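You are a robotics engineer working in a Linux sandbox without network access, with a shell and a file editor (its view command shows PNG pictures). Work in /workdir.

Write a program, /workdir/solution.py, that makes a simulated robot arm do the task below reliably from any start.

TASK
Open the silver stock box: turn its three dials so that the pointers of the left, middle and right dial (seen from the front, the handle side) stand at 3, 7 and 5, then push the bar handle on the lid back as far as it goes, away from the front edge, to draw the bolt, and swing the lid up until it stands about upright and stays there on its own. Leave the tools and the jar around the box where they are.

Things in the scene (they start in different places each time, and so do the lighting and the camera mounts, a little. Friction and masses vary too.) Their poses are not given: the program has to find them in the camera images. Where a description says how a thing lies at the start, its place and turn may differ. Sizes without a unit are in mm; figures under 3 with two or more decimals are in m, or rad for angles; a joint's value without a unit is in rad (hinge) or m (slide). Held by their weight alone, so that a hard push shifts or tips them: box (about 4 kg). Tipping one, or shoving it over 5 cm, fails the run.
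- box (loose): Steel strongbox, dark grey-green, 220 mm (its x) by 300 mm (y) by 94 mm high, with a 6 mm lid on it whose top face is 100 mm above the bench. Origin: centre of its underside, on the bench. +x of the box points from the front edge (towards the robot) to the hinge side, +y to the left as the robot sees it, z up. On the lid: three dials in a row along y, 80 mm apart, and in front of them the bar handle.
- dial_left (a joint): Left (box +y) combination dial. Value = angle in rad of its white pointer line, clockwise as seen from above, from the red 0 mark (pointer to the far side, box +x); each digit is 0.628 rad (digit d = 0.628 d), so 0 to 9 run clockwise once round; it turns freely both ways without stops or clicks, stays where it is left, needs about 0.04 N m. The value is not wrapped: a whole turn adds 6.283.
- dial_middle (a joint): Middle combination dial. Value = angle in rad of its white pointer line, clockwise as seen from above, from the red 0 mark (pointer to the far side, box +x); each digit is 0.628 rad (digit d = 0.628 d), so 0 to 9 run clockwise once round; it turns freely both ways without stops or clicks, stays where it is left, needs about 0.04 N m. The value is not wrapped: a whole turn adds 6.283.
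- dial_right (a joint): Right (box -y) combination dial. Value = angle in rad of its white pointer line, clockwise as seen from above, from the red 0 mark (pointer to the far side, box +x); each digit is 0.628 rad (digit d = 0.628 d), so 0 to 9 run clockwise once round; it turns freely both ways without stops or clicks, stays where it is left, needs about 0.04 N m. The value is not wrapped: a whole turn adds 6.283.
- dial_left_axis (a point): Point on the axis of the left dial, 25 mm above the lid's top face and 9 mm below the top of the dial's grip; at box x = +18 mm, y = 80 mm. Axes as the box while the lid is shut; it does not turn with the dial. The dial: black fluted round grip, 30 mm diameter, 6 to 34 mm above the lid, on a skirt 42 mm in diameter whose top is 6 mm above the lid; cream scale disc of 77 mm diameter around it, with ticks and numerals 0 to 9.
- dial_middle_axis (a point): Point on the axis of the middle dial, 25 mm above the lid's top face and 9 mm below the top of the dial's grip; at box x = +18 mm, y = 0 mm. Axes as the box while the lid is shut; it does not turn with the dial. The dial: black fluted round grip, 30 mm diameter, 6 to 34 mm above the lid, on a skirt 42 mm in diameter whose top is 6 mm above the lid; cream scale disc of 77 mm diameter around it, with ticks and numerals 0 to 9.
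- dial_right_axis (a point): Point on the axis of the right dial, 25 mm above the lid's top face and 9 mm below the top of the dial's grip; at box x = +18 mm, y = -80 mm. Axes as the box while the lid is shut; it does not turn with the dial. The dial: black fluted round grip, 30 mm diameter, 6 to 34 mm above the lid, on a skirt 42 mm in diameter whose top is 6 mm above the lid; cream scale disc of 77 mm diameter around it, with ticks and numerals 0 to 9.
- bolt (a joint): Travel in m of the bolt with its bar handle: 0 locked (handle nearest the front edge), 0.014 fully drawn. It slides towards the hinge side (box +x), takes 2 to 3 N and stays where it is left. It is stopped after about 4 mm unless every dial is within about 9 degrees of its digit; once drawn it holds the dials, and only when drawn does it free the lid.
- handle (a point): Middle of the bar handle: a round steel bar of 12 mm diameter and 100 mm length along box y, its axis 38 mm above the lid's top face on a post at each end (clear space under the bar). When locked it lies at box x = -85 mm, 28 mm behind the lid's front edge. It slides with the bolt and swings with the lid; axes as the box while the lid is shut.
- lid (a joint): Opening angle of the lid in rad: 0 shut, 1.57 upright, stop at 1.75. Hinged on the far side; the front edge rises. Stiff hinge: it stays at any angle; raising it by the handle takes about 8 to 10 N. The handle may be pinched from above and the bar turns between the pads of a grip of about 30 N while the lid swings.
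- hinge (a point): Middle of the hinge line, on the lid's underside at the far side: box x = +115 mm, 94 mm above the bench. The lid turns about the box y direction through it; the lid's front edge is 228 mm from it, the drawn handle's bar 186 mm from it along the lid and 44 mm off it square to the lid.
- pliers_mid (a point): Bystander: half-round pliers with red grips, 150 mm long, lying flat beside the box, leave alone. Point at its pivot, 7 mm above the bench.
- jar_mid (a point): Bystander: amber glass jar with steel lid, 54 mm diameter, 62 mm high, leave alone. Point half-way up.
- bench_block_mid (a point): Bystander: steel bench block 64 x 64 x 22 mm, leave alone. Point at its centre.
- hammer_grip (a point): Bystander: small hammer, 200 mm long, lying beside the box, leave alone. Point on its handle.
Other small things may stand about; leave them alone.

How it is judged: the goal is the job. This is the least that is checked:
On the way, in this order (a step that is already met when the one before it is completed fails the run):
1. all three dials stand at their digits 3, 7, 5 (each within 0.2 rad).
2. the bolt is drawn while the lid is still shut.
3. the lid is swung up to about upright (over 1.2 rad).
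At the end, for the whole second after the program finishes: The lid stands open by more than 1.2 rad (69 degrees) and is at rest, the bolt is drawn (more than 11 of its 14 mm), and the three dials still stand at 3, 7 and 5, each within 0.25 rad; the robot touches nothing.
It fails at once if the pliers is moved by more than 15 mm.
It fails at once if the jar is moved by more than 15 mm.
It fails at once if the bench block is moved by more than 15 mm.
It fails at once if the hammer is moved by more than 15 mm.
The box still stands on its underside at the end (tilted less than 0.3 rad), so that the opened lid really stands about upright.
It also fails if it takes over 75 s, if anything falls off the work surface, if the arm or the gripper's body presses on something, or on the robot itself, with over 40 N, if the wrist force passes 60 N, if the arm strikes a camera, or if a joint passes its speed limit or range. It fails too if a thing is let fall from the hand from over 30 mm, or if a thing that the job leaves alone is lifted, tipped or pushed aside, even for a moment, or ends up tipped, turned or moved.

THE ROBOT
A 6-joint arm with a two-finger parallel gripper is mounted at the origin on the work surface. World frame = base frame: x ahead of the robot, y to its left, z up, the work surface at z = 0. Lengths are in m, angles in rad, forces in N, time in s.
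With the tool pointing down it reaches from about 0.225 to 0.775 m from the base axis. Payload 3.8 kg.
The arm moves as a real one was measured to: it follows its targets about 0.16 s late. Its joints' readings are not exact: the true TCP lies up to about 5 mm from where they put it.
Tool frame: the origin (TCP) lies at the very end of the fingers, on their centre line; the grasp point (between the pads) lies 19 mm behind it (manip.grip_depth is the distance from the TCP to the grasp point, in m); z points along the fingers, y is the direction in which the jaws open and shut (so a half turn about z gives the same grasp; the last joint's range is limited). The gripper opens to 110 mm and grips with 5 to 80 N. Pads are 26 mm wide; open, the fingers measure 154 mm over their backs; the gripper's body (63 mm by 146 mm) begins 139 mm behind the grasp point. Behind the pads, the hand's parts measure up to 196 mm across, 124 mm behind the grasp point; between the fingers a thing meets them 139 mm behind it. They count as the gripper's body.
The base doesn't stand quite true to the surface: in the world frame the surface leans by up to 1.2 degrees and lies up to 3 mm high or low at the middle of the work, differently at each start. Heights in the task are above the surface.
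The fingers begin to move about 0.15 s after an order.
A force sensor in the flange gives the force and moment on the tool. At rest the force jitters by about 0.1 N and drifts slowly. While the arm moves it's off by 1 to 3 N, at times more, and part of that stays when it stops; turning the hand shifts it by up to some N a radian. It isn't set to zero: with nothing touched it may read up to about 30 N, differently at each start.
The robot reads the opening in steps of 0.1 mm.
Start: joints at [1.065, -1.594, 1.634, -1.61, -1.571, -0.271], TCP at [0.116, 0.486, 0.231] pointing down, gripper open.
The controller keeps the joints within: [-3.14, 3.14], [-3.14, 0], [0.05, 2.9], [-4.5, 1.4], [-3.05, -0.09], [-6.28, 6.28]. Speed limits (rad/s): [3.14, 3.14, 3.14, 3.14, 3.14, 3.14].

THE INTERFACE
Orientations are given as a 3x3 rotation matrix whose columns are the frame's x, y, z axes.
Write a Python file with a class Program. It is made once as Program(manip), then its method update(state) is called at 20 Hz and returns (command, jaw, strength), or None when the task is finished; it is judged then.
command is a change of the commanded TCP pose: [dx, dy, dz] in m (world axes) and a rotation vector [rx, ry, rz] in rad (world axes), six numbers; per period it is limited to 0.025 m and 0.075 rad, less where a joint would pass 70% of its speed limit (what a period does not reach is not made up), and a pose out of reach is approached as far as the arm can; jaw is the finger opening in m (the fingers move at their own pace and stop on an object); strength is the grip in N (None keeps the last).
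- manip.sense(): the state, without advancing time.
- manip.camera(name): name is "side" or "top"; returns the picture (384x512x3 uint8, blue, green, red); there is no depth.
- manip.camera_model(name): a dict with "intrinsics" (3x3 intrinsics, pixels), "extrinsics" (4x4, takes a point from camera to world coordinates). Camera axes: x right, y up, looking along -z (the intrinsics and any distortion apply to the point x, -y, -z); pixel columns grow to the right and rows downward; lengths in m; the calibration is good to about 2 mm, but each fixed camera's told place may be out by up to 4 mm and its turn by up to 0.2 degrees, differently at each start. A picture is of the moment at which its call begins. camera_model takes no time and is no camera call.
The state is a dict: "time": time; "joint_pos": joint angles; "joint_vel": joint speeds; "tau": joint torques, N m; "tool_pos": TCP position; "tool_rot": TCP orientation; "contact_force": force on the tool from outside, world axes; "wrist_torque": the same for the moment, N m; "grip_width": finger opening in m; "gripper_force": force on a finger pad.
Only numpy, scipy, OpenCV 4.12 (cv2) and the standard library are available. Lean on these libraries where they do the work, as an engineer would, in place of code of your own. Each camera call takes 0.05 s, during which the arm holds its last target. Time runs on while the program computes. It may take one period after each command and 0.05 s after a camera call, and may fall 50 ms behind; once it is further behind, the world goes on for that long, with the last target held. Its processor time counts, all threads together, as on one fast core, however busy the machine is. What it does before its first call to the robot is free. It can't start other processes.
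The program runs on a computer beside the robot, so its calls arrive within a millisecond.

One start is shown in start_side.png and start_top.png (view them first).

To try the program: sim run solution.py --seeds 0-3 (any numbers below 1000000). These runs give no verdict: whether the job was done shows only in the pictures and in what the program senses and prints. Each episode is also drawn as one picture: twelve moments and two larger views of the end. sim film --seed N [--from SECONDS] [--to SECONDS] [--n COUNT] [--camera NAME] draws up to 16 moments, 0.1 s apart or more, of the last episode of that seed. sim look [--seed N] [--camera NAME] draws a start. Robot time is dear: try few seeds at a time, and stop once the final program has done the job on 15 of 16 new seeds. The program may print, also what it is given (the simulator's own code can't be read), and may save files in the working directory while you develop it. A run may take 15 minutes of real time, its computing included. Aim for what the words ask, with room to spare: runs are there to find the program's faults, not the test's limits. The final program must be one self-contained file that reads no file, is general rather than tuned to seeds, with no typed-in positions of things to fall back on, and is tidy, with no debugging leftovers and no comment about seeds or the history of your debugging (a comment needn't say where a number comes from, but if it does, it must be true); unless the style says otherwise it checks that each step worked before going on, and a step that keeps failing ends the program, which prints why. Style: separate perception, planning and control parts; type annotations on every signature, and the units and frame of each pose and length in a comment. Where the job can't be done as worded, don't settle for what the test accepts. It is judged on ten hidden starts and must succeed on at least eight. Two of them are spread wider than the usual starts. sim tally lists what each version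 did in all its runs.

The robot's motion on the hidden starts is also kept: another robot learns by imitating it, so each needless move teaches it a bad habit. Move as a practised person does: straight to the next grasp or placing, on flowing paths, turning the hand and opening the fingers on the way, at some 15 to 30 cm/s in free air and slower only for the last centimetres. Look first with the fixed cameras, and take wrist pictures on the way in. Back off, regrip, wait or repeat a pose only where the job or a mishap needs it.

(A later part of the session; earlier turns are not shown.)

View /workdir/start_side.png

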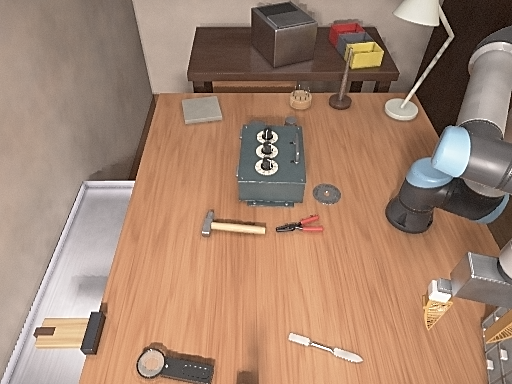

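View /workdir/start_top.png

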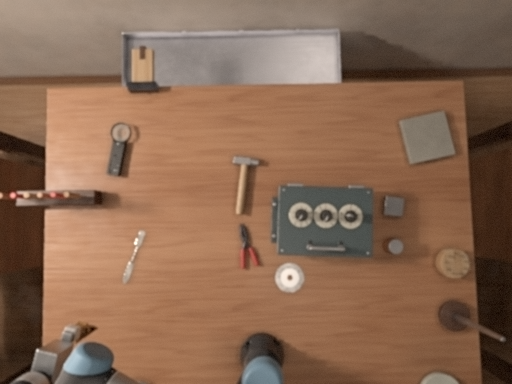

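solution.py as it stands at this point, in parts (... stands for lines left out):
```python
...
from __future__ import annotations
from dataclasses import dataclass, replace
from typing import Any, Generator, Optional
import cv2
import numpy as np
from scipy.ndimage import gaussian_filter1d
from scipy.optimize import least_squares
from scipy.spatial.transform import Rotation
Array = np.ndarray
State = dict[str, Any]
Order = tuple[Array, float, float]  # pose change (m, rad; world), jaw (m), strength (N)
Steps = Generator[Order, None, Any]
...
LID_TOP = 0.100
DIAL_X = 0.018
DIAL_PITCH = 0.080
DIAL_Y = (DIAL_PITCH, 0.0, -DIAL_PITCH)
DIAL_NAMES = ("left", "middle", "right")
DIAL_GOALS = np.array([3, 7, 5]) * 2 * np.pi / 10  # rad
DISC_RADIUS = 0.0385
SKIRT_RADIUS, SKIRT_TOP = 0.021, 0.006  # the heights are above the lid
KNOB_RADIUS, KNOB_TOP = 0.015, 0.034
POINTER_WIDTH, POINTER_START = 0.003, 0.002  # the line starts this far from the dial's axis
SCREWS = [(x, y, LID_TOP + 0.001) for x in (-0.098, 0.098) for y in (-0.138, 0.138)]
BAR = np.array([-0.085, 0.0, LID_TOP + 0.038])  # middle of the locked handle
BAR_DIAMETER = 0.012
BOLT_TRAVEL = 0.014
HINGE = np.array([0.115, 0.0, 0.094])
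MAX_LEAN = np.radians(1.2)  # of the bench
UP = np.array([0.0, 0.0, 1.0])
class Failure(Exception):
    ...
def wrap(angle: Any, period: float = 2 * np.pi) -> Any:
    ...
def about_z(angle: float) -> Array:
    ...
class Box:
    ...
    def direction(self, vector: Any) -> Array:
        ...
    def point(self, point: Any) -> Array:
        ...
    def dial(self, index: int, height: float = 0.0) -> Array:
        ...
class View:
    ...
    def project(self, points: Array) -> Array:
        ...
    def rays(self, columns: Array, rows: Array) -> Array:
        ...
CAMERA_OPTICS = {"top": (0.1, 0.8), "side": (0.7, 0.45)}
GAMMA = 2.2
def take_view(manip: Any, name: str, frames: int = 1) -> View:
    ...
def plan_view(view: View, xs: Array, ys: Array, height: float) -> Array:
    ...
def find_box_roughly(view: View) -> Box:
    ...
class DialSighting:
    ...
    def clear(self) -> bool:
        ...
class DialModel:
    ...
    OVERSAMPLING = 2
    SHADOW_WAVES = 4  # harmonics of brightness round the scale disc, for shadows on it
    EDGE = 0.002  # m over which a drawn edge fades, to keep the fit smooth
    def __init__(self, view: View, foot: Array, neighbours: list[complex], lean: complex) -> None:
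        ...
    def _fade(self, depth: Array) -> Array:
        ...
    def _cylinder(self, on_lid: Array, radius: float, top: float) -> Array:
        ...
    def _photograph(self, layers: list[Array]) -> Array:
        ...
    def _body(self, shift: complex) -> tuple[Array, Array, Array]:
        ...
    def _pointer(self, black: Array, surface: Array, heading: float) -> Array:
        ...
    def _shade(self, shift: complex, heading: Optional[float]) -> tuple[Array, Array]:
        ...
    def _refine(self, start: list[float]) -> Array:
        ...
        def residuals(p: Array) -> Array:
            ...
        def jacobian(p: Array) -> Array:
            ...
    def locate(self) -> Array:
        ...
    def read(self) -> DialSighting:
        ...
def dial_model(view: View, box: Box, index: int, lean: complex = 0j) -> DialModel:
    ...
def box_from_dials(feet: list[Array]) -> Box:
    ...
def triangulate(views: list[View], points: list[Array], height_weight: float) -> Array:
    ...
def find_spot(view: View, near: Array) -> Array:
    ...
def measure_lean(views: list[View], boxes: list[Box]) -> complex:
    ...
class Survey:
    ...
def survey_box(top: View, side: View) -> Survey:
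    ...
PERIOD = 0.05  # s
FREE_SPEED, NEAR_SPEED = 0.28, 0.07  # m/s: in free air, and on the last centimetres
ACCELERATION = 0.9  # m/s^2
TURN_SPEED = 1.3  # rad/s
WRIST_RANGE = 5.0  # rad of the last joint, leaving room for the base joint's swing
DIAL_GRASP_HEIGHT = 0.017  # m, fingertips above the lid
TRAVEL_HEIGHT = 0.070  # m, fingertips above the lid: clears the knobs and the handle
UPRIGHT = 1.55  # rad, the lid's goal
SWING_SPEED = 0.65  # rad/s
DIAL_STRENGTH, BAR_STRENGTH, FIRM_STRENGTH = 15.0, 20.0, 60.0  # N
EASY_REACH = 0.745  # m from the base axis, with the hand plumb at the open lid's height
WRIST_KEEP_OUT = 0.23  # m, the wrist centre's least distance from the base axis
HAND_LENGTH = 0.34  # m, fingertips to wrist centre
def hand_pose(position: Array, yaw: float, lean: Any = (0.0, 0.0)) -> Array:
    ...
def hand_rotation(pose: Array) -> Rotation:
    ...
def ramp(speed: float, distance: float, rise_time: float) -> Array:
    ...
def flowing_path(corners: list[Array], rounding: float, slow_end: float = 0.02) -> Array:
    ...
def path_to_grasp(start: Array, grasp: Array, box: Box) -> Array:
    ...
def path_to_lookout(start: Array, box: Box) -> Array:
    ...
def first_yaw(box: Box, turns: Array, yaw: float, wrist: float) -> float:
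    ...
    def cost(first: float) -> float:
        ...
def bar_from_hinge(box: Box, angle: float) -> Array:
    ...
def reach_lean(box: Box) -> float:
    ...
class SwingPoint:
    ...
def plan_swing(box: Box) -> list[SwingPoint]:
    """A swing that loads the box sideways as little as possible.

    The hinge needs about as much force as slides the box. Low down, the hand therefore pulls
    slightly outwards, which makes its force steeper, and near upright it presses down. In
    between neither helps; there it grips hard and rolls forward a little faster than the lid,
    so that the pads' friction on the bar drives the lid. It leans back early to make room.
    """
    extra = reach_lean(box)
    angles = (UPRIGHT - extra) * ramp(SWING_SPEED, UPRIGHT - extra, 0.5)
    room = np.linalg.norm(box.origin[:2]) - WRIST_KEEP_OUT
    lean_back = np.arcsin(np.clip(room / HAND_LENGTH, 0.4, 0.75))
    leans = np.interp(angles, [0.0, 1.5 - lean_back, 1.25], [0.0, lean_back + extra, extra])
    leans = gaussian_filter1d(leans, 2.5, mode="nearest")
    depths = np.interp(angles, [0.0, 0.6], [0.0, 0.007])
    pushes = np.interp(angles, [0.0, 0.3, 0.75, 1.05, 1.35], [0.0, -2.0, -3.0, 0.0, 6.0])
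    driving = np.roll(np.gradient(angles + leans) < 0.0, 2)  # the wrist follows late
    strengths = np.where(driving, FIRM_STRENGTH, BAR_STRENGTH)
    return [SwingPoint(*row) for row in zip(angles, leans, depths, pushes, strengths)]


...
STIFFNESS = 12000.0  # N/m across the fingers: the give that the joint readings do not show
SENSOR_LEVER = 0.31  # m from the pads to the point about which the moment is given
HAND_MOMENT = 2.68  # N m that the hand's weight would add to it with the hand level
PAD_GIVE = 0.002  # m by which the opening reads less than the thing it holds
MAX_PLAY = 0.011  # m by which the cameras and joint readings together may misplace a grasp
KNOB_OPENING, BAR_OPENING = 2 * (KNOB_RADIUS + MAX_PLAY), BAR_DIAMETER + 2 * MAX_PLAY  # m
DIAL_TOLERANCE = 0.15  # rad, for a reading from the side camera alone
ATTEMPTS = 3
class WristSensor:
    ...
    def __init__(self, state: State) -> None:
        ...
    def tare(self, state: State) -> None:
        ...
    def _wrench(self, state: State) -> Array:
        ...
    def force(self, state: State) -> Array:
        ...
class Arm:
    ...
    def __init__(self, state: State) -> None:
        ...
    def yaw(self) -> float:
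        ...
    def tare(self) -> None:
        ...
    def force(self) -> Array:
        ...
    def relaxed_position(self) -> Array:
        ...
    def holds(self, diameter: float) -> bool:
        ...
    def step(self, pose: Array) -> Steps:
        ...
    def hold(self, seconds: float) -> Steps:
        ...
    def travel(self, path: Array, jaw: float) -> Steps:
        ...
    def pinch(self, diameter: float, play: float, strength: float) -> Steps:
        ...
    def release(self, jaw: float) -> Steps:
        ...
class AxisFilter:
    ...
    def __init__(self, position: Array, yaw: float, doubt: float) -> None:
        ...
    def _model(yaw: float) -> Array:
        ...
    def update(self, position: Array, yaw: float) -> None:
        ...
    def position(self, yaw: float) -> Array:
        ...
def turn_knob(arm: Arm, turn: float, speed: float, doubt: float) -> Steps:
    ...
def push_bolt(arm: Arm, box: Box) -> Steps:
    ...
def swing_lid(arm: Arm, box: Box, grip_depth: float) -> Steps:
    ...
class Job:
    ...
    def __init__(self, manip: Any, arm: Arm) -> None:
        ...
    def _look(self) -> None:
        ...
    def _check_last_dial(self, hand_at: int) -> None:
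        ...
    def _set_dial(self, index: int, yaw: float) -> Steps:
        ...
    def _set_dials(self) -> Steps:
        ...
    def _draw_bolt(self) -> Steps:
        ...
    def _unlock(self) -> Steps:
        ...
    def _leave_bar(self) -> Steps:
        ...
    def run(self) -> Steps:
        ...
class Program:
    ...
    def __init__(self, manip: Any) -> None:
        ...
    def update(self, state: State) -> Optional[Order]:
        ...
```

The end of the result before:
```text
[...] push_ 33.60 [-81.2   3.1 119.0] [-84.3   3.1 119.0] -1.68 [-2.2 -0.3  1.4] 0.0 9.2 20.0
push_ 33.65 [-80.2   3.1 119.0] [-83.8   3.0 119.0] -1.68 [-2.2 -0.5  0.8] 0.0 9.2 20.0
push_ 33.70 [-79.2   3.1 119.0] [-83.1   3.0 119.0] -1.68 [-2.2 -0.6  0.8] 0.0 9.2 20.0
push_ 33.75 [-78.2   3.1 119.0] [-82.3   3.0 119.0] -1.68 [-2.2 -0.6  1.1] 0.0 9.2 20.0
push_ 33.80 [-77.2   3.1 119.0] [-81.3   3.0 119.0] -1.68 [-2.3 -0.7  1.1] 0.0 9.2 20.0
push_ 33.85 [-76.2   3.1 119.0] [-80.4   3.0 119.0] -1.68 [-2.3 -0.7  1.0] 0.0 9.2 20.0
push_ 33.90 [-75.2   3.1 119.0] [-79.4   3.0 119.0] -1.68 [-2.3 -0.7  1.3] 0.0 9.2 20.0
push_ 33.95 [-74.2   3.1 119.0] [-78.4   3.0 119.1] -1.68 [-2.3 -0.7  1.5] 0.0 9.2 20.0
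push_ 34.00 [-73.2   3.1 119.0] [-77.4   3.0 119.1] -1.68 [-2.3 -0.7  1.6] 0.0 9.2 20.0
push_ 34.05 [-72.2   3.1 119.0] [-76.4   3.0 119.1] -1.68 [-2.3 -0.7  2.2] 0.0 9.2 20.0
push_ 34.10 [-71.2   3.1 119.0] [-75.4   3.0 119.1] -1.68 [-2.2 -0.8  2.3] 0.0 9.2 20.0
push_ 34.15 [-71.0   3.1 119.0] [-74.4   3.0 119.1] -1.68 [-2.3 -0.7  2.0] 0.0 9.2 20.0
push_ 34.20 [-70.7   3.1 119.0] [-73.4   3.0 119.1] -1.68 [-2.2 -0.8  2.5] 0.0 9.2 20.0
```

```bash
cd /workdir; sed -i 's/HAND_LENGTH, 0.4, 0.75/HAND_LENGTH, 0.5, 0.75/' solution.py; cat solution.py | head -420; awk 'length>100' solution.py
```

```bash
cd /workdir; tail -n +421 solution.py; python3 -m pyflakes solution.py
```

```text
"""Open the stock box: set three dials, draw the bolt, swing the lid upright.

Units are m, rad, N and s. "World" is the robot's base frame. "Box" has its origin in the
centre of the box's underside, x towards the hinge, y to the left and z up. A dial's value is
the angle of its pointer, clockwise from box +x as seen from above.
"""
from __future__ import annotations

from dataclasses import dataclass, replace
from typing import Any, Generator, Optional

import cv2
import numpy as np
from scipy.ndimage import gaussian_filter1d
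from scipy.optimize import least_squares
from scipy.spatial.transform import Rotation

Array = np.ndarray
State = dict[str, Any]
Order = tuple[Array, float, float]  # pose change (m, rad; world), jaw (m), strength (N)
Steps = Generator[Order, None, Any]

# The box: lengths in m, box frame, lid shut.
LID_TOP = 0.100
DIAL_X = 0.018
DIAL_PITCH = 0.080
DIAL_Y = (DIAL_PITCH, 0.0, -DIAL_PITCH)
DIAL_NAMES = ("left", "middle", "right")
DIAL_GOALS = np.array([3, 7, 5]) * 2 * np.pi / 10  # rad
DISC_RADIUS = 0.0385
SKIRT_RADIUS, SKIRT_TOP = 0.021, 0.006  # the heights are above the lid
KNOB_RADIUS, KNOB_TOP = 0.015, 0.034
POINTER_WIDTH, POINTER_START = 0.003, 0.002  # the line starts this far from the dial's axis
SCREWS = [(x, y, LID_TOP + 0.001) for x in (-0.098, 0.098) for y in (-0.138, 0.138)]
BAR = np.array([-0.085, 0.0, LID_TOP + 0.038])  # middle of the locked handle
BAR_DIAMETER = 0.012
BOLT_TRAVEL = 0.014
HINGE = np.array([0.115, 0.0, 0.094])
MAX_LEAN = np.radians(1.2)  # of the bench
UP = np.array([0.0, 0.0, 1.0])


class Failure(Exception):
    """A step cannot be completed; the message says why."""


def wrap(angle: Any, period: float = 2 * np.pi) -> Any:
    """The equivalent angle (rad) nearest to zero."""
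    return (angle + period / 2) % period - period / 2


def about_z(angle: float) -> Array:
    """Rotation matrix of a turn by `angle` (rad) about z."""
    return Rotation.from_rotvec(angle * UP).as_matrix()


@dataclass(frozen=True)
class Box:
    """Pose of the box."""

    origin: Array  # m, world
    yaw: float  # rad, box x about world z

    def direction(self, vector: Any) -> Array:
        """A vector in box axes, turned into world axes."""
        return about_z(self.yaw) @ np.asarray(vector, float)

    def point(self, point: Any) -> Array:
        """A point in the box frame (m), in the world frame (m)."""
        return self.origin + self.direction(point)

    def dial(self, index: int, height: float = 0.0) -> Array:
        """The point (m, world) on a dial's axis `height` (m) above the lid."""
        return self.point([DIAL_X, DIAL_Y[index], LID_TOP + height])


# ---------------------------------------------------------------------------- perception


@dataclass(frozen=True)
class View:
    """A picture with the camera that took it."""

    grey: Array  # proportional to the light, 0 to 255
    intrinsics: Array  # pixels
    axes: Array  # camera right, down and forward as columns, world axes
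    position: Array  # m, world
    blur: float  # pixels, standard deviation of the lens blur

    def project(self, points: Array) -> Array:
        """Pixels (column, row) of points (m, world)."""
        pixels = (points - self.position) @ self.axes @ self.intrinsics.T
        return pixels[..., :2] / pixels[..., 2:]

    def rays(self, columns: Array, rows: Array) -> Array:
        """Viewing directions (world axes, not normalised) of pixels."""
        pixels = np.stack([columns, rows, np.ones_like(rows)], axis=-1)
        return pixels @ (self.axes @ np.linalg.inv(self.intrinsics)).T


# In pixels: the smoothing that undoes a camera's own sharpening, and the blur that results.
CAMERA_OPTICS = {"top": (0.1, 0.8), "side": (0.7, 0.45)}
GAMMA = 2.2


def take_view(manip: Any, name: str, frames: int = 1) -> View:
    """Photograph with a fixed camera, averaging `frames` pictures against noise."""
    model = manip.camera_model(name)
    pose = np.asarray(model["extrinsics"])
    greys = [cv2.cvtColor(manip.camera(name), cv2.COLOR_BGR2GRAY) for _ in range(frames)]
    smoothing, blur = CAMERA_OPTICS[name]
    grey = cv2.GaussianBlur(np.mean(greys, axis=0, dtype=np.float32), (0, 0), smoothing)
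    return View(255 * (grey / 255)**GAMMA, np.asarray(model["intrinsics"]),
                pose[:3, :3] * [1, -1, -1], pose[:3, 3], blur)


def plan_view(view: View, xs: Array, ys: Array, height: float) -> Array:
    """The picture resampled on the grid xs by ys of a level plane (all m, world)."""
    x, y = np.meshgrid(xs, ys, indexing="ij")
    pixels = view.project(np.stack([x, y, np.full_like(x, height)], axis=-1))
    return cv2.remap(view.grey, pixels.astype(np.float32), None, cv2.INTER_LINEAR)


def find_box_roughly(view: View) -> Box:
    """Search the arm's workspace for the row of three pale rings on a dark lid."""
    cell, half = 0.005, 27  # m; cells from the template's middle to its edge
    xs, ys = np.arange(0.1, 0.95, cell), np.arange(-0.6, 0.6, cell)
    plane = plan_view(view, xs, ys, LID_TOP)
    u, v = np.mgrid[-half:half + 1, -half:half + 1] * cell
    best, box = 0.55, None  # the least correlation that counts as a match
    for yaw in np.radians(np.arange(-84, 85, 6)):
        x, y = u * np.cos(yaw) + v * np.sin(yaw), v * np.cos(yaw) - u * np.sin(yaw)
        radius = np.min([np.hypot(x, y - dial_y) for dial_y in DIAL_Y], axis=0)
        template = ((radius > SKIRT_RADIUS) & (radius < DISC_RADIUS)).astype(np.float32)
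        on_lid = ((np.abs(x) < 0.06) & (np.abs(y) < 0.135)).astype(np.float32)
        scores = cv2.matchTemplate(plane, template, cv2.TM_CCOEFF_NORMED, mask=on_lid)
        scores[~(np.abs(scores) <= 1.0)] = 0.0
        _, score, _, (j, i) = cv2.minMaxLoc(scores)
        if score > best:
            middle = np.array([xs[i + half], ys[j + half], 0.0])
            best, box = score, Box(middle - about_z(yaw) @ [DIAL_X, 0, 0], yaw)
    if box is None:
        raise Failure("the box's dials are not in the top camera's picture")
    return box


@dataclass(frozen=True)
class DialSighting:
    """One dial as one camera sees it."""

    foot: Array  # m, world: where its axis meets the lid, taken at the lid's nominal height
    heading: float  # rad, the pointer's direction about world z
    misfit: float  # share of the picture's contrast that the model leaves unexplained
    pointer: float  # brightness of the pointer against the knob, as a share of the disc's

    @property
    def clear(self) -> bool:
        """Whether the dial and its pointer were in plain view."""
        return self.misfit < 0.4 and self.pointer > 0.25


class DialModel:
    """Draws a dial as a camera would see it, and fits the drawing to the picture.

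    Points in a level plane are complex numbers x + iy (m, world axes), counted from where the
    dial's axis is expected.
    """

    OVERSAMPLING = 2
    SHADOW_WAVES = 4  # harmonics of brightness round the scale disc, for shadows on it
    EDGE = 0.002  # m over which a drawn edge fades, to keep the fit smooth

    def __init__(self, view: View, foot: Array, neighbours: list[complex], lean: complex) -> None:
        """The axis should meet the lid at `foot` (m, world) and stray by `lean` per unit height."""
        self.view, self.foot, self.neighbours = view, foot, neighbours
        rim = 0.055 * np.array([[1, 0, 0], [0, 1, 0], [-1, 0, 0], [0, -1, 0]])
        outline = view.project(foot + np.vstack([rim, 0.6 * rim + KNOB_TOP * UP]))
        low, high = np.floor(outline.min(0)).astype(int), np.ceil(outline.max(0)).astype(int)
        if np.any(low < 0) or np.any(high > view.grey.shape[::-1]):
            raise Failure("a dial lies outside a camera's picture")
        patch = view.grey[low[1]:high[1], low[0]:high[0]]
        self.size, n = patch.shape[::-1], self.OVERSAMPLING
        fine = [a - 0.5 + (np.arange((b - a) * n) + 0.5) / n for a, b in zip(low, high)]
        rays = view.rays(*np.meshgrid(*fine))
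        self.slope = ((rays[..., 0] + 1j * rays[..., 1]) / rays[..., 2]).astype(np.complex64)
        eye = view.position - foot
        self.on_lid = complex(eye[0], eye[1]) - float(eye[2]) * self.slope
        self.slope -= lean
        near = ((np.abs(self.on_lid) < DISC_RADIUS + 0.008)
                | (np.abs(self.on_lid + KNOB_TOP * self.slope) < KNOB_RADIUS + 0.008))
        self.used = cv2.resize(near.astype(np.float32), self.size) > 0.5
        self.observed = patch[self.used]

    def _fade(self, depth: Array) -> Array:
        """Coverage of samples that lie `depth` (m) inside an edge."""
        return np.clip(depth / self.EDGE + 0.5, 0.0, 1.0)

    def _cylinder(self, on_lid: Array, radius: float, top: float) -> Array:
        """Coverage by an upright cylinder (m) that stands on the lid."""
        height = np.clip(-(on_lid / self.slope).real, 0.0, top)
        return self._fade(radius - np.abs(on_lid + height * self.slope))

    def _photograph(self, layers: list[Array]) -> Array:
        """Coverage layers as the camera would record them: one column each, a row a pixel."""
        fine = cv2.GaussianBlur(cv2.merge(layers), (0, 0), self.view.blur * self.OVERSAMPLING)
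        image = cv2.resize(fine, self.size, interpolation=cv2.INTER_AREA)
        return image[self.used].reshape(-1, len(layers))

    def _body(self, shift: complex) -> tuple[Array, Array, Array]:
        """Shading basis of a dial moved by `shift`, its black part's coverage and surface."""
        on_lid = self.on_lid - shift
        radius = np.abs(on_lid)
        knob = self._cylinder(on_lid, KNOB_RADIUS, KNOB_TOP)
        black = np.maximum(knob, self._cylinder(on_lid, SKIRT_RADIUS, SKIRT_TOP))
        on_top = on_lid + KNOB_TOP * self.slope
        top = self._fade(KNOB_RADIUS - np.abs(on_top))
        disc, other_discs = self._fade(DISC_RADIUS - radius), np.zeros_like(radius)
        dark = black
        for neighbour in self.neighbours:
            other = on_lid - neighbour
            other_discs += self._fade(DISC_RADIUS - np.abs(other))
            dark = np.maximum.reduce([dark, self._cylinder(other, KNOB_RADIUS, KNOB_TOP),
                                      self._fade(SKIRT_RADIUS - np.abs(other))])
        disc *= 1 - dark
        bearing = on_lid / (radius + 1e-6)
        waves = np.cumprod([bearing] * self.SHADOW_WAVES, axis=0)
        shadows = [*(disc * waves.real), *(disc * waves.imag)]
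        basis = self._photograph([disc, dark, top, other_discs * (1 - dark), *shadows])

        ratio = on_lid / self.slope
        chord = np.sqrt(np.maximum(KNOB_RADIUS**2 / np.abs(self.slope)**2 - ratio.imag**2, 0.0))
        height = np.clip(chord - ratio.real, SKIRT_TOP, KNOB_TOP)
        surface = on_lid + np.where(knob > 0.5, height, SKIRT_TOP) * self.slope
        return np.column_stack([basis, np.ones(len(basis), np.float32)]), black, surface

    def _pointer(self, black: Array, surface: Array, heading: float) -> Array:
        """Coverage by the white line that runs over the knob's top and side and the skirt."""
        local = surface * complex(np.exp(-1j * heading))
        across = self._fade(POINTER_WIDTH / 2 - np.abs(local.imag))
        return black * across * self._fade(local.real - POINTER_START)

    def _shade(self, shift: complex, heading: Optional[float]) -> tuple[Array, Array]:
        """The residuals and grey levels of the best shading; the pointer's level is last."""
        basis, black, surface = self._body(shift)
        if heading is not None:
            line = self._photograph([self._pointer(black, surface, heading)])
            basis = np.column_stack([basis, line])
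        basis = basis.astype(float)
        levels = np.linalg.solve(basis.T @ basis + 1e-3 * np.eye(basis.shape[1]),
                                 basis.T @ self.observed)
        return self.observed - basis @ levels, levels

    def _refine(self, start: list[float]) -> Array:
        """Fit the shift's x and y (mm) and, if `start` has one, the heading (0.1 rad)."""
        def residuals(p: Array) -> Array:
            return self._shade(complex(p[0], p[1]) * 1e-3, p[2] * 0.1 if len(p) > 2 else None)[0]

        def jacobian(p: Array) -> Array:
            here = residuals(p)
            return np.column_stack([(residuals(p + 0.1 * e) - here) / 0.1 for e in np.eye(len(p))])

        offset = np.asarray(start) - 1.0  # least_squares sizes its first step by |x0|
        return offset + least_squares(
            lambda p: residuals(p + offset), np.ones(len(start)), lambda p: jacobian(p + offset),
            loss="soft_l1", f_scale=15.0, ftol=2e-3, max_nfev=8).x

    def locate(self) -> Array:
        """The dial's foot (m, world), found without regard to the pointer."""
        return self.foot + np.append(self._refine([0.0, 0.0]), 0.0) * 1e-3

    def read(self) -> DialSighting:
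        """Locate the dial, try the pointer all round, then refine both together."""
        x, y = self._refine([0.0, 0.0])
        shift = complex(x, y) * 1e-3
        _, black, surface = self._body(shift)
        headings = np.linspace(-np.pi, np.pi, 36, endpoint=False)
        lines = self._photograph([self._pointer(black, surface, h) for h in headings])
        scores = self._shade(shift, None)[0] @ lines / np.linalg.norm(lines, axis=0)
        x, y, tenths = self._refine([x, y, headings[np.argmax(scores)] * 10])
        residuals, levels = self._shade(complex(x, y) * 1e-3, tenths * 0.1)
        contrast = max(levels[0] - levels[1], 1.0)
        return DialSighting(self.foot + np.array([x, y, 0.0]) * 1e-3, tenths * 0.1,
                            np.std(residuals) / np.std(self.observed), levels[-1] / contrast)


def dial_model(view: View, box: Box, index: int, lean: complex = 0j) -> DialModel:
    """The model of one dial, given where the box roughly is in this view and how it leans."""
    foot = box.dial(index)
    neighbours = [complex(*(box.dial(i) - foot)[:2]) for i in range(3) if abs(i - index) == 1]
    return DialModel(view, foot, neighbours, lean)


def box_from_dials(feet: list[Array]) -> Box:
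    """The box whose three dials stand at `feet` (m, world)."""
    row = feet[0] - feet[2]
    yaw = float(np.arctan2(-row[0], row[1]))
    return Box(np.mean(feet, axis=0) - about_z(yaw) @ [DIAL_X, 0.0, LID_TOP], yaw)


def triangulate(views: list[View], points: list[Array], height_weight: float) -> Array:
    """The point (m, world) nearest the views' lines of sight through `points` (m, world).

    The lid's nominal height counts as much as `height_weight` lines of sight.
    """
    normal, target = height_weight * np.outer(UP, UP), height_weight * LID_TOP * UP
    for view, point in zip(views, points):
        ray = (point - view.position) / np.linalg.norm(point - view.position)
        across = np.eye(3) - np.outer(ray, ray)
        normal, target = normal + across, target + across @ point
    return np.linalg.solve(normal, target)


def find_spot(view: View, near: Array) -> Array:
    """The middle (m, world, level with `near`) of the small bright spot close to `near`."""
    offsets = np.arange(-0.014, 0.0141, 0.0005)
    patch = plan_view(view, near[0] + offsets, near[1] + offsets, near[2])
    grid = np.add.outer(offsets, 1j * offsets)
    spots = cv2.GaussianBlur(patch, (0, 0), 3) - cv2.GaussianBlur(patch, (0, 0), 8)
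    peak = grid.flat[np.argmax(spots * (np.abs(grid) < 0.008))]
    weights = (patch - np.median(patch)) * (np.abs(grid - peak) < 0.006)
    middle = np.average(grid, weights=np.maximum(weights - 0.4 * weights.max(), 1e-9))
    return near + [middle.real, middle.imag, 0.0]


def measure_lean(views: list[View], boxes: list[Box]) -> complex:
    """The lid's normal as world x + iy per unit height, from the screws in its corners.

    A lean of one degree moves a knob's top enough to misread its pointer by four.
    """
    screws = np.array([
        triangulate(views, [find_spot(v, b.point(screw)) for v, b in zip(views, boxes)], 0.0)
        for screw in SCREWS])
    screws -= screws.mean(axis=0)
    lean = -complex(*np.linalg.lstsq(screws[:, :2], screws[:, 2], rcond=None)[0])
    return lean / max(1.0, abs(lean) / MAX_LEAN)


@dataclass(frozen=True)
class Survey:
    """What the two cameras show of the shut box."""

    box: Box
    dials: Array  # rad, the three dials' values
    lean: complex  # of the dials' axes, world x + iy per unit height
    box_in_side: Box  # the pose that matches the side camera alone, its errors included


def survey_box(top: View, side: View) -> Survey:
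    """Find the box and read its dials."""
    views, rough = [top, side], find_box_roughly(top)
    in_top = box_from_dials([dial_model(top, rough, i).locate() for i in range(3)])
    in_side = box_from_dials([dial_model(side, in_top, i).locate() for i in range(3)])
    lean = measure_lean(views, [in_top, in_side])
    pairs = [(dial_model(top, in_top, i, lean).read(), dial_model(side, in_side, i, lean).read())
             for i in range(3)]
    box = box_from_dials([triangulate(views, [a.foot, b.foot], 1.0) for a, b in pairs])
    dials = []
    for name, pair in zip(DIAL_NAMES, pairs):
        pointers = [np.exp(1j * s.heading) for s in pair if s.clear]
        if not pointers or abs(np.mean(pointers)) < np.cos(0.2):
            raise Failure(f"the {name} dial's pointer cannot be read")
        dials.append(box.yaw - np.angle(np.mean(pointers)))
    return Survey(box, np.array(dials) % (2 * np.pi), lean, in_side)


# ---------------------------------------------------------------------------- planning
#
# A pose is [x, y, z, lean_x, lean_y, yaw]: the TCP (m, world), then the downward-pointing hand
# turned by yaw about world z (rad, not wrapped) and leant by a rotation vector (rad, world).

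PERIOD = 0.05  # s
FREE_SPEED, NEAR_SPEED = 0.28, 0.07  # m/s: in free air, and on the last centimetres
ACCELERATION = 0.9  # m/s^2
TURN_SPEED = 1.3  # rad/s
WRIST_RANGE = 5.0  # rad of the last joint, leaving room for the base joint's swing
DIAL_GRASP_HEIGHT = 0.017  # m, fingertips above the lid
TRAVEL_HEIGHT = 0.070  # m, fingertips above the lid: clears the knobs and the handle
UPRIGHT = 1.55  # rad, the lid's goal
SWING_SPEED = 0.65  # rad/s
DIAL_STRENGTH, BAR_STRENGTH, FIRM_STRENGTH = 15.0, 20.0, 60.0  # N
EASY_REACH = 0.745  # m from the base axis, with the hand plumb at the open lid's height
WRIST_KEEP_OUT = 0.23  # m, the wrist centre's least distance from the base axis
HAND_LENGTH = 0.34  # m, fingertips to wrist centre


def hand_pose(position: Array, yaw: float, lean: Any = (0.0, 0.0)) -> Array:
    """Assemble a pose."""
    return np.array([*position, *lean[:2], yaw])


def hand_rotation(pose: Array) -> Rotation:
    """The tool frame's orientation (world) at a pose."""
    return (Rotation.from_rotvec([pose[3], pose[4], 0.0]) * Rotation.from_rotvec(pose[5] * UP)
            * Rotation.from_rotvec([np.pi, 0.0, 0.0]))


def ramp(speed: float, distance: float, rise_time: float) -> Array:
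    """Shares (0 to 1) of `distance` covered after each period, with soft start and stop."""
    cruise = np.ones(max(1, int(np.ceil(abs(distance) / speed / PERIOD))))
    speeds = np.convolve(cruise, np.hanning(round(rise_time / PERIOD) + 2)[1:-1])
    return np.cumsum(speeds) / speeds.sum()


def flowing_path(corners: list[Array], rounding: float, slow_end: float = 0.02) -> Array:
    """One pose a period along straight lines through poses, with the corners cut.

    Each corner is rounded from up to `rounding` (m) before to as far after it, and the last
    `slow_end` (m) are covered slowly.
    """
    t = np.linspace(0.0, 1.0, 40)[1:, None]
    dense = [corners[0][None]]
    for before, corner, after in zip(corners, corners[1:], corners[2:]):
        enter, leave = (corner + (other - corner)
                        * min(0.5, rounding / max(np.linalg.norm((other - corner)[:3]), 1e-6))
                        for other in (before, after))
        dense.append(dense[-1][-1] + t * (enter - dense[-1][-1]))
        dense.append((1 - t)**2 * enter + 2 * t * (1 - t) * corner + t**2 * leave)
    dense.append(dense[-1][-1] + t * (corners[-1] - dense[-1][-1]))
    poses = np.vstack(dense)
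```

```text
    changes = np.diff(poses, axis=0)
    lengths = np.linalg.norm(changes[:, :3], axis=1)
    to_go = np.cumsum(lengths[::-1])[::-1]
    braking = 2 * ACCELERATION * np.maximum(to_go - slow_end, 0.0)
    limits = np.minimum(FREE_SPEED**2, NEAR_SPEED**2 + braking)
    limits = np.minimum(limits, 2 * ACCELERATION * np.cumsum(lengths) + NEAR_SPEED**2)
    durations = np.maximum(lengths / np.sqrt(limits),
                           np.linalg.norm(changes[:, 3:], axis=1) / TURN_SPEED)
    times = np.concatenate([[0.0], np.cumsum(durations + 1e-9)])
    ticks = np.arange(-2, np.ceil(times[-1] / PERIOD) + 3) * PERIOD
    path = np.column_stack([np.interp(ticks, times, column) for column in poses.T])
    return gaussian_filter1d(path, 0.9, axis=0, mode="nearest", radius=2)[1:]


def path_to_grasp(start: Array, grasp: Array, box: Box) -> Array:
    """Up from between the knobs if need be, over the lid and down to a grasp pose."""
    level = box.origin[2] + LID_TOP + TRAVEL_HEIGHT
    corners = [start, grasp + (level - grasp[2]) * hand_pose(UP, 0.0), grasp]
    if start[2] < level:
        corners.insert(1, start + (level - start[2]) * hand_pose(UP, 0.0))
    return flowing_path(corners, rounding=0.035, slow_end=0.012)


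def path_to_lookout(start: Array, box: Box) -> Array:
    """Up and aside to where the arm hides the dials from neither camera."""
    bearing = np.arctan2(box.origin[1], box.origin[0]) - 0.7
    level = box.origin[2] + LID_TOP + 1.5 * TRAVEL_HEIGHT
    above = hand_pose([*start[:2], level], start[5])
    aside = hand_pose([0.36 * np.cos(bearing), 0.36 * np.sin(bearing), level], start[5])
    return flowing_path([start, above, aside], rounding=0.035, slow_end=0.0)


def first_yaw(box: Box, turns: Array, yaw: float, wrist: float) -> float:
    """The hand's yaw for the first dial, so that the last turn leaves it square to the bar.

    The knobs are round, so the hand need not turn between them. `turns` are the dials' turns,
    `yaw` and `wrist` the hand's present yaw and last joint angle (all rad).
    """
    def cost(first: float) -> float:
        wrists = wrist + yaw - first + np.cumsum([0.0, *turns])
        return abs(first - yaw) + 100 * max(0.0, np.abs(wrists).max() - WRIST_RANGE)

    nearest = yaw + wrap(box.yaw + np.pi / 2 + np.sum(turns) - yaw, np.pi)
    return min(nearest + np.pi * np.arange(-2, 3), key=cost)


def bar_from_hinge(box: Box, angle: float) -> Array:
    """From the hinge to the drawn handle (m, world axes) with the lid at `angle` (rad)."""
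    shut = BAR + [BOLT_TRAVEL, 0.0, 0.0] - HINGE
    return box.direction(Rotation.from_rotvec([0.0, angle, 0.0]).apply(shut))


def reach_lean(box: Box) -> float:
    """How far (rad) the hand must lean towards the base to reach the open lid's handle.

    The lid then stops short by the same angle, to keep its edge clear of the near finger.
    """
    bar = bar_from_hinge(box, UPRIGHT)
    excess = np.linalg.norm((box.point(HINGE) + bar)[:2]) - EASY_REACH
    return float(np.clip(excess / (HAND_LENGTH + bar[2]), 0.0, 0.2))


@dataclass(frozen=True)
class SwingPoint:
    """One period of the lid's swing."""

    angle: float  # rad, the lid's
    lean: float  # rad, of the wrist from plumb towards the box's front
    depth: float  # m that the bar has rolled along the pads towards their tips
    push: float  # N on the bar towards the hinge
    strength: float  # N


def plan_swing(box: Box) -> list[SwingPoint]:
    """A swing that loads the box sideways as little as possible.

    The hinge needs about as much force as slides the box. Low down, the hand therefore pulls
    slightly outwards, which makes its force steeper, and near upright it presses down. In
    between neither helps; there it grips hard and rolls forward a little faster than the lid,
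    so that the pads' friction on the bar drives the lid. It leans back early to make room.
    """
    extra = reach_lean(box)
    angles = (UPRIGHT - extra) * ramp(SWING_SPEED, UPRIGHT - extra, 0.5)
    room = np.linalg.norm(box.origin[:2]) - WRIST_KEEP_OUT
    lean_back = np.arcsin(np.clip(room / HAND_LENGTH, 0.5, 0.75))
    leans = np.interp(angles, [0.0, 1.5 - lean_back, 1.25], [0.0, lean_back + extra, extra])
    leans = gaussian_filter1d(leans, 2.5, mode="nearest")
    depths = np.interp(angles, [0.0, 0.6], [0.0, 0.007])
    pushes = np.interp(angles, [0.0, 0.3, 0.75, 1.05, 1.35], [0.0, -2.0, -3.0, 0.0, 6.0])
    driving = np.roll(np.gradient(angles + leans) < 0.0, 2)  # the wrist follows late
    strengths = np.where(driving, FIRM_STRENGTH, BAR_STRENGTH)
    return [SwingPoint(*row) for row in zip(angles, leans, depths, pushes, strengths)]


# ---------------------------------------------------------------------------- control

STIFFNESS = 12000.0  # N/m across the fingers: the give that the joint readings do not show
SENSOR_LEVER = 0.31  # m from the pads to the point about which the moment is given
HAND_MOMENT = 2.68  # N m that the hand's weight would add to it with the hand level
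PAD_GIVE = 0.002  # m by which the opening reads less than the thing it holds
MAX_PLAY = 0.011  # m by which the cameras and joint readings together may misplace a grasp
KNOB_OPENING, BAR_OPENING = 2 * (KNOB_RADIUS + MAX_PLAY), BAR_DIAMETER + 2 * MAX_PLAY  # m
DIAL_TOLERANCE = 0.15  # rad, for a reading from the side camera alone
ATTEMPTS = 3


class WristSensor:
    """Frees the flange sensor's readings of their offsets.

    One offset turns with the hand. Another is fixed in the world; tares at different yaws
    tell the two apart.
    """

    def __init__(self, state: State) -> None:
        self.tares: list[State] = []
        self.tare(state)

    def tare(self, state: State) -> None:
        """Take `state` as that of a free hand."""
        self.tares.append(state)
        model = np.vstack([np.hstack([np.eye(3)[:, :2], s["tool_rot"]]) for s in self.tares])
        readings = np.concatenate([s["contact_force"] for s in self.tares])
        offsets = np.linalg.lstsq(model, readings, rcond=0.02)[0]
        self.world_offset = np.append(offsets[:2], 0.0)  # N
        self.zero = self._wrench(state)

    def _wrench(self, state: State) -> Array:
        """Force (N) and moment (N m) as rows, in tool axes."""
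        weight = HAND_MOMENT * np.cross(state["tool_rot"][:, 2], -UP)
        readings = [state["contact_force"] - self.world_offset, state["wrist_torque"] - weight]
        return np.array(readings) @ state["tool_rot"]

    def force(self, state: State) -> Array:
        """Force on the pads (N, world); across the fingers from the moment, which is steadier."""
        force, moment = self._wrench(state) - self.zero
        return state["tool_rot"] @ [moment[1] / SENSOR_LEVER, -moment[0] / SENSOR_LEVER, force[2]]


class Arm:
    """Keeps the commanded pose and turns wanted poses into orders."""

    def __init__(self, state: State) -> None:
        self.state = state
        self.pose = hand_pose(state["tool_pos"], 0.0)
        self.pose[5] = self.yaw
        self.jaw, self.strength = float(state["grip_width"]), DIAL_STRENGTH  # m, N
        self.sensor = WristSensor(state)

    @property
    def yaw(self) -> float:
        """The measured yaw (rad, world), unwrapped to lie near the commanded one."""
        x_axis = self.state["tool_rot"][:, 0]
        return self.pose[5] + wrap(np.arctan2(x_axis[1], x_axis[0]) - self.pose[5])

    def tare(self) -> None:
        """Take the present reading as that of a free hand."""
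        self.sensor.tare(self.state)

    def force(self) -> Array:
        """Force on the pads (N, world)."""
        return self.sensor.force(self.state)

    def relaxed_position(self) -> Array:
        """Where the TCP (m, world) would put no sideways load on what the hand holds."""
        return self.state["tool_pos"] + self.force() / STIFFNESS

    def holds(self, diameter: float) -> bool:
        """Whether the fingers press on something about `diameter` (m) thick."""
        return (self.state["gripper_force"] > 6.0
                and abs(self.state["grip_width"] + PAD_GIVE - diameter) < 0.005)

    def step(self, pose: Array) -> Steps:
        """Command a pose for one period."""
        turn = hand_rotation(pose) * hand_rotation(self.pose).inv()
        change = np.concatenate([pose[:3] - self.pose[:3], turn.as_rotvec()])
        self.pose = pose.copy()
        yield change, self.jaw, self.strength

    def hold(self, seconds: float) -> Steps:
        """Keep the commanded pose."""
        for _ in range(round(seconds / PERIOD)):
            yield from self.step(self.pose)

    def travel(self, path: Array, jaw: float) -> Steps:
        """Follow a path through free air, setting the opening (m) on the way."""
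        for i, pose in enumerate(path):
            if i == len(path) // 3:
                self.jaw = jaw
            yield from self.step(pose)
            if np.linalg.norm(self.force()) > 15.0:
                for earlier in path[max(i - 10, 0):i][::-1]:
                    yield from self.step(earlier)
                raise Failure("the hand met something on its way")

    def pinch(self, diameter: float, play: float, strength: float) -> Steps:
        """Close on a round thing up to `play` (m) off centre, centring the hand by touch.

        The box slides under a light push, so the fingers close slowly and the hand moves over
        as soon as one of them touches.
        """
        closing_speed = 0.03  # m/s
        self.jaw, self.strength = diameter + 2 * play, strength
        yield from self.hold(0.1)
        self.tare()
        pose = self.pose.copy()
        axis = hand_rotation(pose).as_matrix()[:, 1]
        for _ in range(round((2 * play / closing_speed + 1.0) / PERIOD)):
            if self.holds(diameter):
                self.jaw = 0.0
                return
            push = self.force() @ axis
            if abs(push) > 1.2:
                gap = max(self.state["grip_width"] + PAD_GIVE - diameter, 0.0) / 2
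                pose[:3] += axis * ((self.relaxed_position() - pose[:3]) @ axis
                                    + np.sign(push) * gap)
            self.jaw = max(self.jaw - closing_speed * PERIOD, 0.0)
            yield from self.step(pose)
        raise Failure("the fingers closed without finding their hold")

    def release(self, jaw: float) -> Steps:
        """Open to `jaw` (m) and wait until the pads come free."""
        self.jaw = jaw
        for _ in range(round(1.0 / PERIOD)):
            yield from self.step(self.pose)
            if self.state["gripper_force"] < 1.0:
                return
        raise Failure("the fingers do not come free")


class AxisFilter:
    """Kalman filter for a held knob's axis.

    Its state (m) is the axis's world x and y, and the TCP's distance from it along tool x.
    """

    def __init__(self, position: Array, yaw: float, doubt: float) -> None:
        """Start from the TCP (m, world) centred between the jaws, within `doubt` (m) sideways."""
        self.mean = np.array([position[0], position[1], 0.0])
        sideways = np.array([np.cos(yaw), np.sin(yaw), -1.0])
        self.covariance = doubt**2 * np.outer(sideways, sideways) + np.diag([1e-6, 1e-6, 0.0])

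    @staticmethod
    def _model(yaw: float) -> Array:
        """The matrix that takes the state to the TCP's world x and y at `yaw` (rad)."""
        return np.array([[1.0, 0.0, np.cos(yaw)], [0.0, 1.0, np.sin(yaw)]])

    def update(self, position: Array, yaw: float) -> None:
        """Take in a TCP position (m, world) at which the hand is relaxed at `yaw` (rad)."""
        model = self._model(yaw)
        self.covariance += np.eye(3) * 0.0001**2
        spread = model @ self.covariance @ model.T + np.eye(2) * 0.0003**2
        gain = self.covariance @ model.T @ np.linalg.inv(spread)
        self.mean += gain @ (position[:2] - model @ self.mean)
        self.covariance -= gain @ model @ self.covariance

    def position(self, yaw: float) -> Array:
        """The TCP's x and y (m, world) that leave the knob unloaded at `yaw` (rad)."""
        return self._model(yaw) @ self.mean


def turn_knob(arm: Arm, turn: float, speed: float, doubt: float) -> Steps:
    """Turn the held knob clockwise (rad, rad/s) about its own axis.

    `doubt` (m) is how far the hand may be off that axis. Returns the axis's x and y (m, world).
    """
    axis = AxisFilter(arm.relaxed_position(), arm.yaw, doubt)
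    goal, height = arm.pose[5] - turn, arm.pose[2]
    for share in [*ramp(speed, turn, 0.3), *np.ones(20)]:
        if share == 1.0 and abs(arm.yaw - goal) < 0.03:
            return axis.mean[:2]
        if not arm.holds(2 * KNOB_RADIUS):
            raise Failure("the knob slipped from the fingers")
        axis.update(arm.relaxed_position(), arm.yaw)
        yaw = goal + turn * (1 - share)
        yield from arm.step(hand_pose([*axis.position(yaw), height], yaw))
    raise Failure("the hand did not finish its turn")


def push_bolt(arm: Arm, box: Box) -> Steps:
    """Push the held bar towards the hinge until it stops; put it back if it stops early."""
    stop_force = 5.0  # N: more than the bolt takes, less than shifts the box
    back = box.direction([1.0, 0.0, 0.0])
    start, pose, pushed = arm.relaxed_position(), arm.pose.copy(), 0.0
    while -arm.force() @ back < stop_force and pushed < BOLT_TRAVEL + 0.005:
        pushed += PERIOD * (0.02 if pushed < BOLT_TRAVEL - 0.001 else 0.005)
        yield from arm.step(pose + hand_pose(pushed * back, 0.0))
    drawn = (arm.relaxed_position() - start) @ back
    if drawn < 0.009:
        for share in ramp(0.03, pushed, 0.1):
            yield from arm.step(pose + hand_pose((1 - share) * pushed * back, 0.0))
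        raise Failure(f"the bolt stops after {drawn * 1000:.0f} mm")


def swing_lid(arm: Arm, box: Box, grip_depth: float) -> Steps:
    """Carry the bar, held `grip_depth` (m) from the tips, round the hinge.

    The hand yields along the radius to keep the planned force there, and along the bar.
    """
    compliance, stretch = 0.0008, 0.0  # m/s per N; m
    bar = np.array([*arm.relaxed_position()[:2], arm.pose[2] + grip_depth])
    hinge = bar - bar_from_hinge(box, 0.0)  # m, world
    along_bar = box.direction([0.0, 1.0, 0.0])
    for point in plan_swing(box):
        if not arm.holds(BAR_DIAMETER):
            raise Failure("the handle slipped from the fingers")
        if np.linalg.norm(arm.force()) > 30.0 or abs(stretch) > 0.025:
            raise Failure("the lid does not swing about its hinge")
        outward = arm.state["tool_pos"] - grip_depth * arm.state["tool_rot"][:, 2] - hinge
        outward /= np.linalg.norm(outward)
        stretch += compliance * PERIOD * (arm.force() @ outward - point.push)
        hinge += compliance * PERIOD * (arm.force() @ along_bar) * along_bar
        radius = bar_from_hinge(box, point.angle)
        bar = hinge + radius * (1 + stretch / np.linalg.norm(radius))
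        pose = hand_pose(bar, arm.pose[5], box.direction([0.0, -point.lean, 0.0]))
        pose[:3] += hand_rotation(pose).apply((grip_depth - point.depth) * UP)
        arm.strength = point.strength
        yield from arm.step(pose)
    yield from arm.hold(0.15)
    if np.linalg.norm(arm.state["tool_pos"] - arm.pose[:3]) > 0.02:
        raise Failure("the arm cannot reach far enough to stand the lid up")


class Job:
    """The steps of the task, in order, with their checks and retries."""

    def __init__(self, manip: Any, arm: Arm) -> None:
        self.manip, self.arm = manip, arm
        self._look()

    def _look(self) -> None:
        """Survey the box afresh."""
        self.survey = survey_box(take_view(self.manip, "top", 2), take_view(self.manip, "side"))
        self.box = self.survey.box  # corrected by touch as the work goes on
        self.play = MAX_PLAY  # m by which a grasp may be off centre
        self.turns = wrap(DIAL_GOALS - self.survey.dials)  # rad still to turn, clockwise
        self.due = [i for i in range(3) if abs(self.turns[i]) > 0.04]
        self.unchecked: Optional[int] = None

    def _check_last_dial(self, hand_at: int) -> None:
        """Read the dial that the hand has just left, and queue it again if it is off.

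        For a dial that the hand hides, and for the last one, the bolt is the check.
        """
        index, self.unchecked = self.unchecked, None
        if index is None or index >= hand_at:
            return
        view = take_view(self.manip, "side")
        sighting = dial_model(view, self.survey.box_in_side, index, self.survey.lean).read()
        error = wrap(DIAL_GOALS[index] - (self.box.yaw - sighting.heading))
        if sighting.clear and abs(error) > DIAL_TOLERANCE:
            print(f"The {DIAL_NAMES[index]} dial is {error:.2f} rad off; turning it again.")
            self.turns[index] = error
            self.due.append(index)

    def _set_dial(self, index: int, yaw: float) -> Steps:
        """Grasp a dial with the hand at `yaw` (rad), turn it and let go."""
        arm = self.arm
        grasp = hand_pose(self.box.dial(index, DIAL_GRASP_HEIGHT), yaw)
        yield from arm.travel(path_to_grasp(arm.pose, grasp, self.box), KNOB_OPENING)
        self._check_last_dial(index)
        yield from arm.pinch(2 * KNOB_RADIUS, self.play, DIAL_STRENGTH)
        speed = 0.9 if self.play > 0.005 else TURN_SPEED
        axis = yield from turn_knob(arm, self.turns[index], speed, self.play / 2)
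        yield from arm.release(KNOB_OPENING)
        self.box = replace(self.box, origin=self.box.origin + [*(axis - grasp[:2]), 0.0])
        if abs(self.turns[index]) > 0.4:  # a shorter turn says too little about the axis
            self.play = 0.004
        self.unchecked = index

    def _set_dials(self) -> Steps:
        """Set the dials from left to right, so that the side camera sees each one afterwards."""
        for _ in range(ATTEMPTS):
            batch, self.due = self.due, []
            yaw = first_yaw(self.box, self.turns[batch], self.arm.pose[5],
                            self.arm.state["joint_pos"][5])
            for index in batch:
                yield from self._set_dial(index, yaw)
                yaw = self.arm.pose[5]
            if not self.due:
                return
        raise Failure("a dial does not stay at its digit")

    def _draw_bolt(self) -> Steps:
        """Pinch the bar from above and push it back."""
        arm = self.arm
        yaw = first_yaw(self.box, np.zeros(0), arm.pose[5], arm.state["joint_pos"][5])
        grasp = hand_pose(self.box.point(BAR) - self.manip.grip_depth * UP, yaw)
        yield from arm.travel(path_to_grasp(arm.pose, grasp, self.box), BAR_OPENING)
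        yield from arm.pinch(BAR_DIAMETER, self.play, BAR_STRENGTH)
        yield from push_bolt(arm, self.box)

    def _unlock(self) -> Steps:
        """Set the dials and draw the bolt; after a mishap, stand back, look and try again."""
        for attempt in range(1, ATTEMPTS + 1):
            try:
                yield from self._set_dials()
                yield from self._draw_bolt()
                return
            except Failure as failure:
                yield from self.arm.release(KNOB_OPENING)
                yield from self.arm.travel(path_to_lookout(self.arm.pose, self.box), self.arm.jaw)
                if attempt == ATTEMPTS:
                    raise
                print(f"Looking again, as {failure}.")
                yield from self.arm.hold(0.2)
                self._look()

    def _leave_bar(self) -> Steps:
        """Let go, opening only as far as the lid behind the finger allows, and draw out."""
        arm = self.arm
        yield from arm.release(BAR_DIAMETER + 0.008)
        start, out = arm.pose, hand_pose(hand_rotation(arm.pose).apply(-0.045 * UP), 0.0)
        yield from arm.travel(start + np.outer(ramp(0.15, 0.045, 0.25), out), arm.jaw)
        yield from arm.hold(0.2)

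    def run(self) -> Steps:
        """Do the whole task."""
        yield from self._unlock()
        try:
            yield from swing_lid(self.arm, self.box, self.manip.grip_depth)
        except Failure:
            yield from self._leave_bar()
            raise
        yield from self._leave_bar()
        print("Dials set, bolt drawn, lid up.")


class Program:
    """Runs the job, one order a period."""

    def __init__(self, manip: Any) -> None:
        self.manip = manip
        self.arm: Optional[Arm] = None
        self.steps: Optional[Steps] = None

    def update(self, state: State) -> Optional[Order]:
        """The next order, or None once the job is done or given up."""
        try:
            if self.steps is None:
                self.arm = Arm(state)
                self.steps = Job(self.manip, self.arm).run()
            self.arm.state = state
            return next(self.steps, None)
        except Failure as failure:
            print(f"Giving up: {failure}.")
            return None
```

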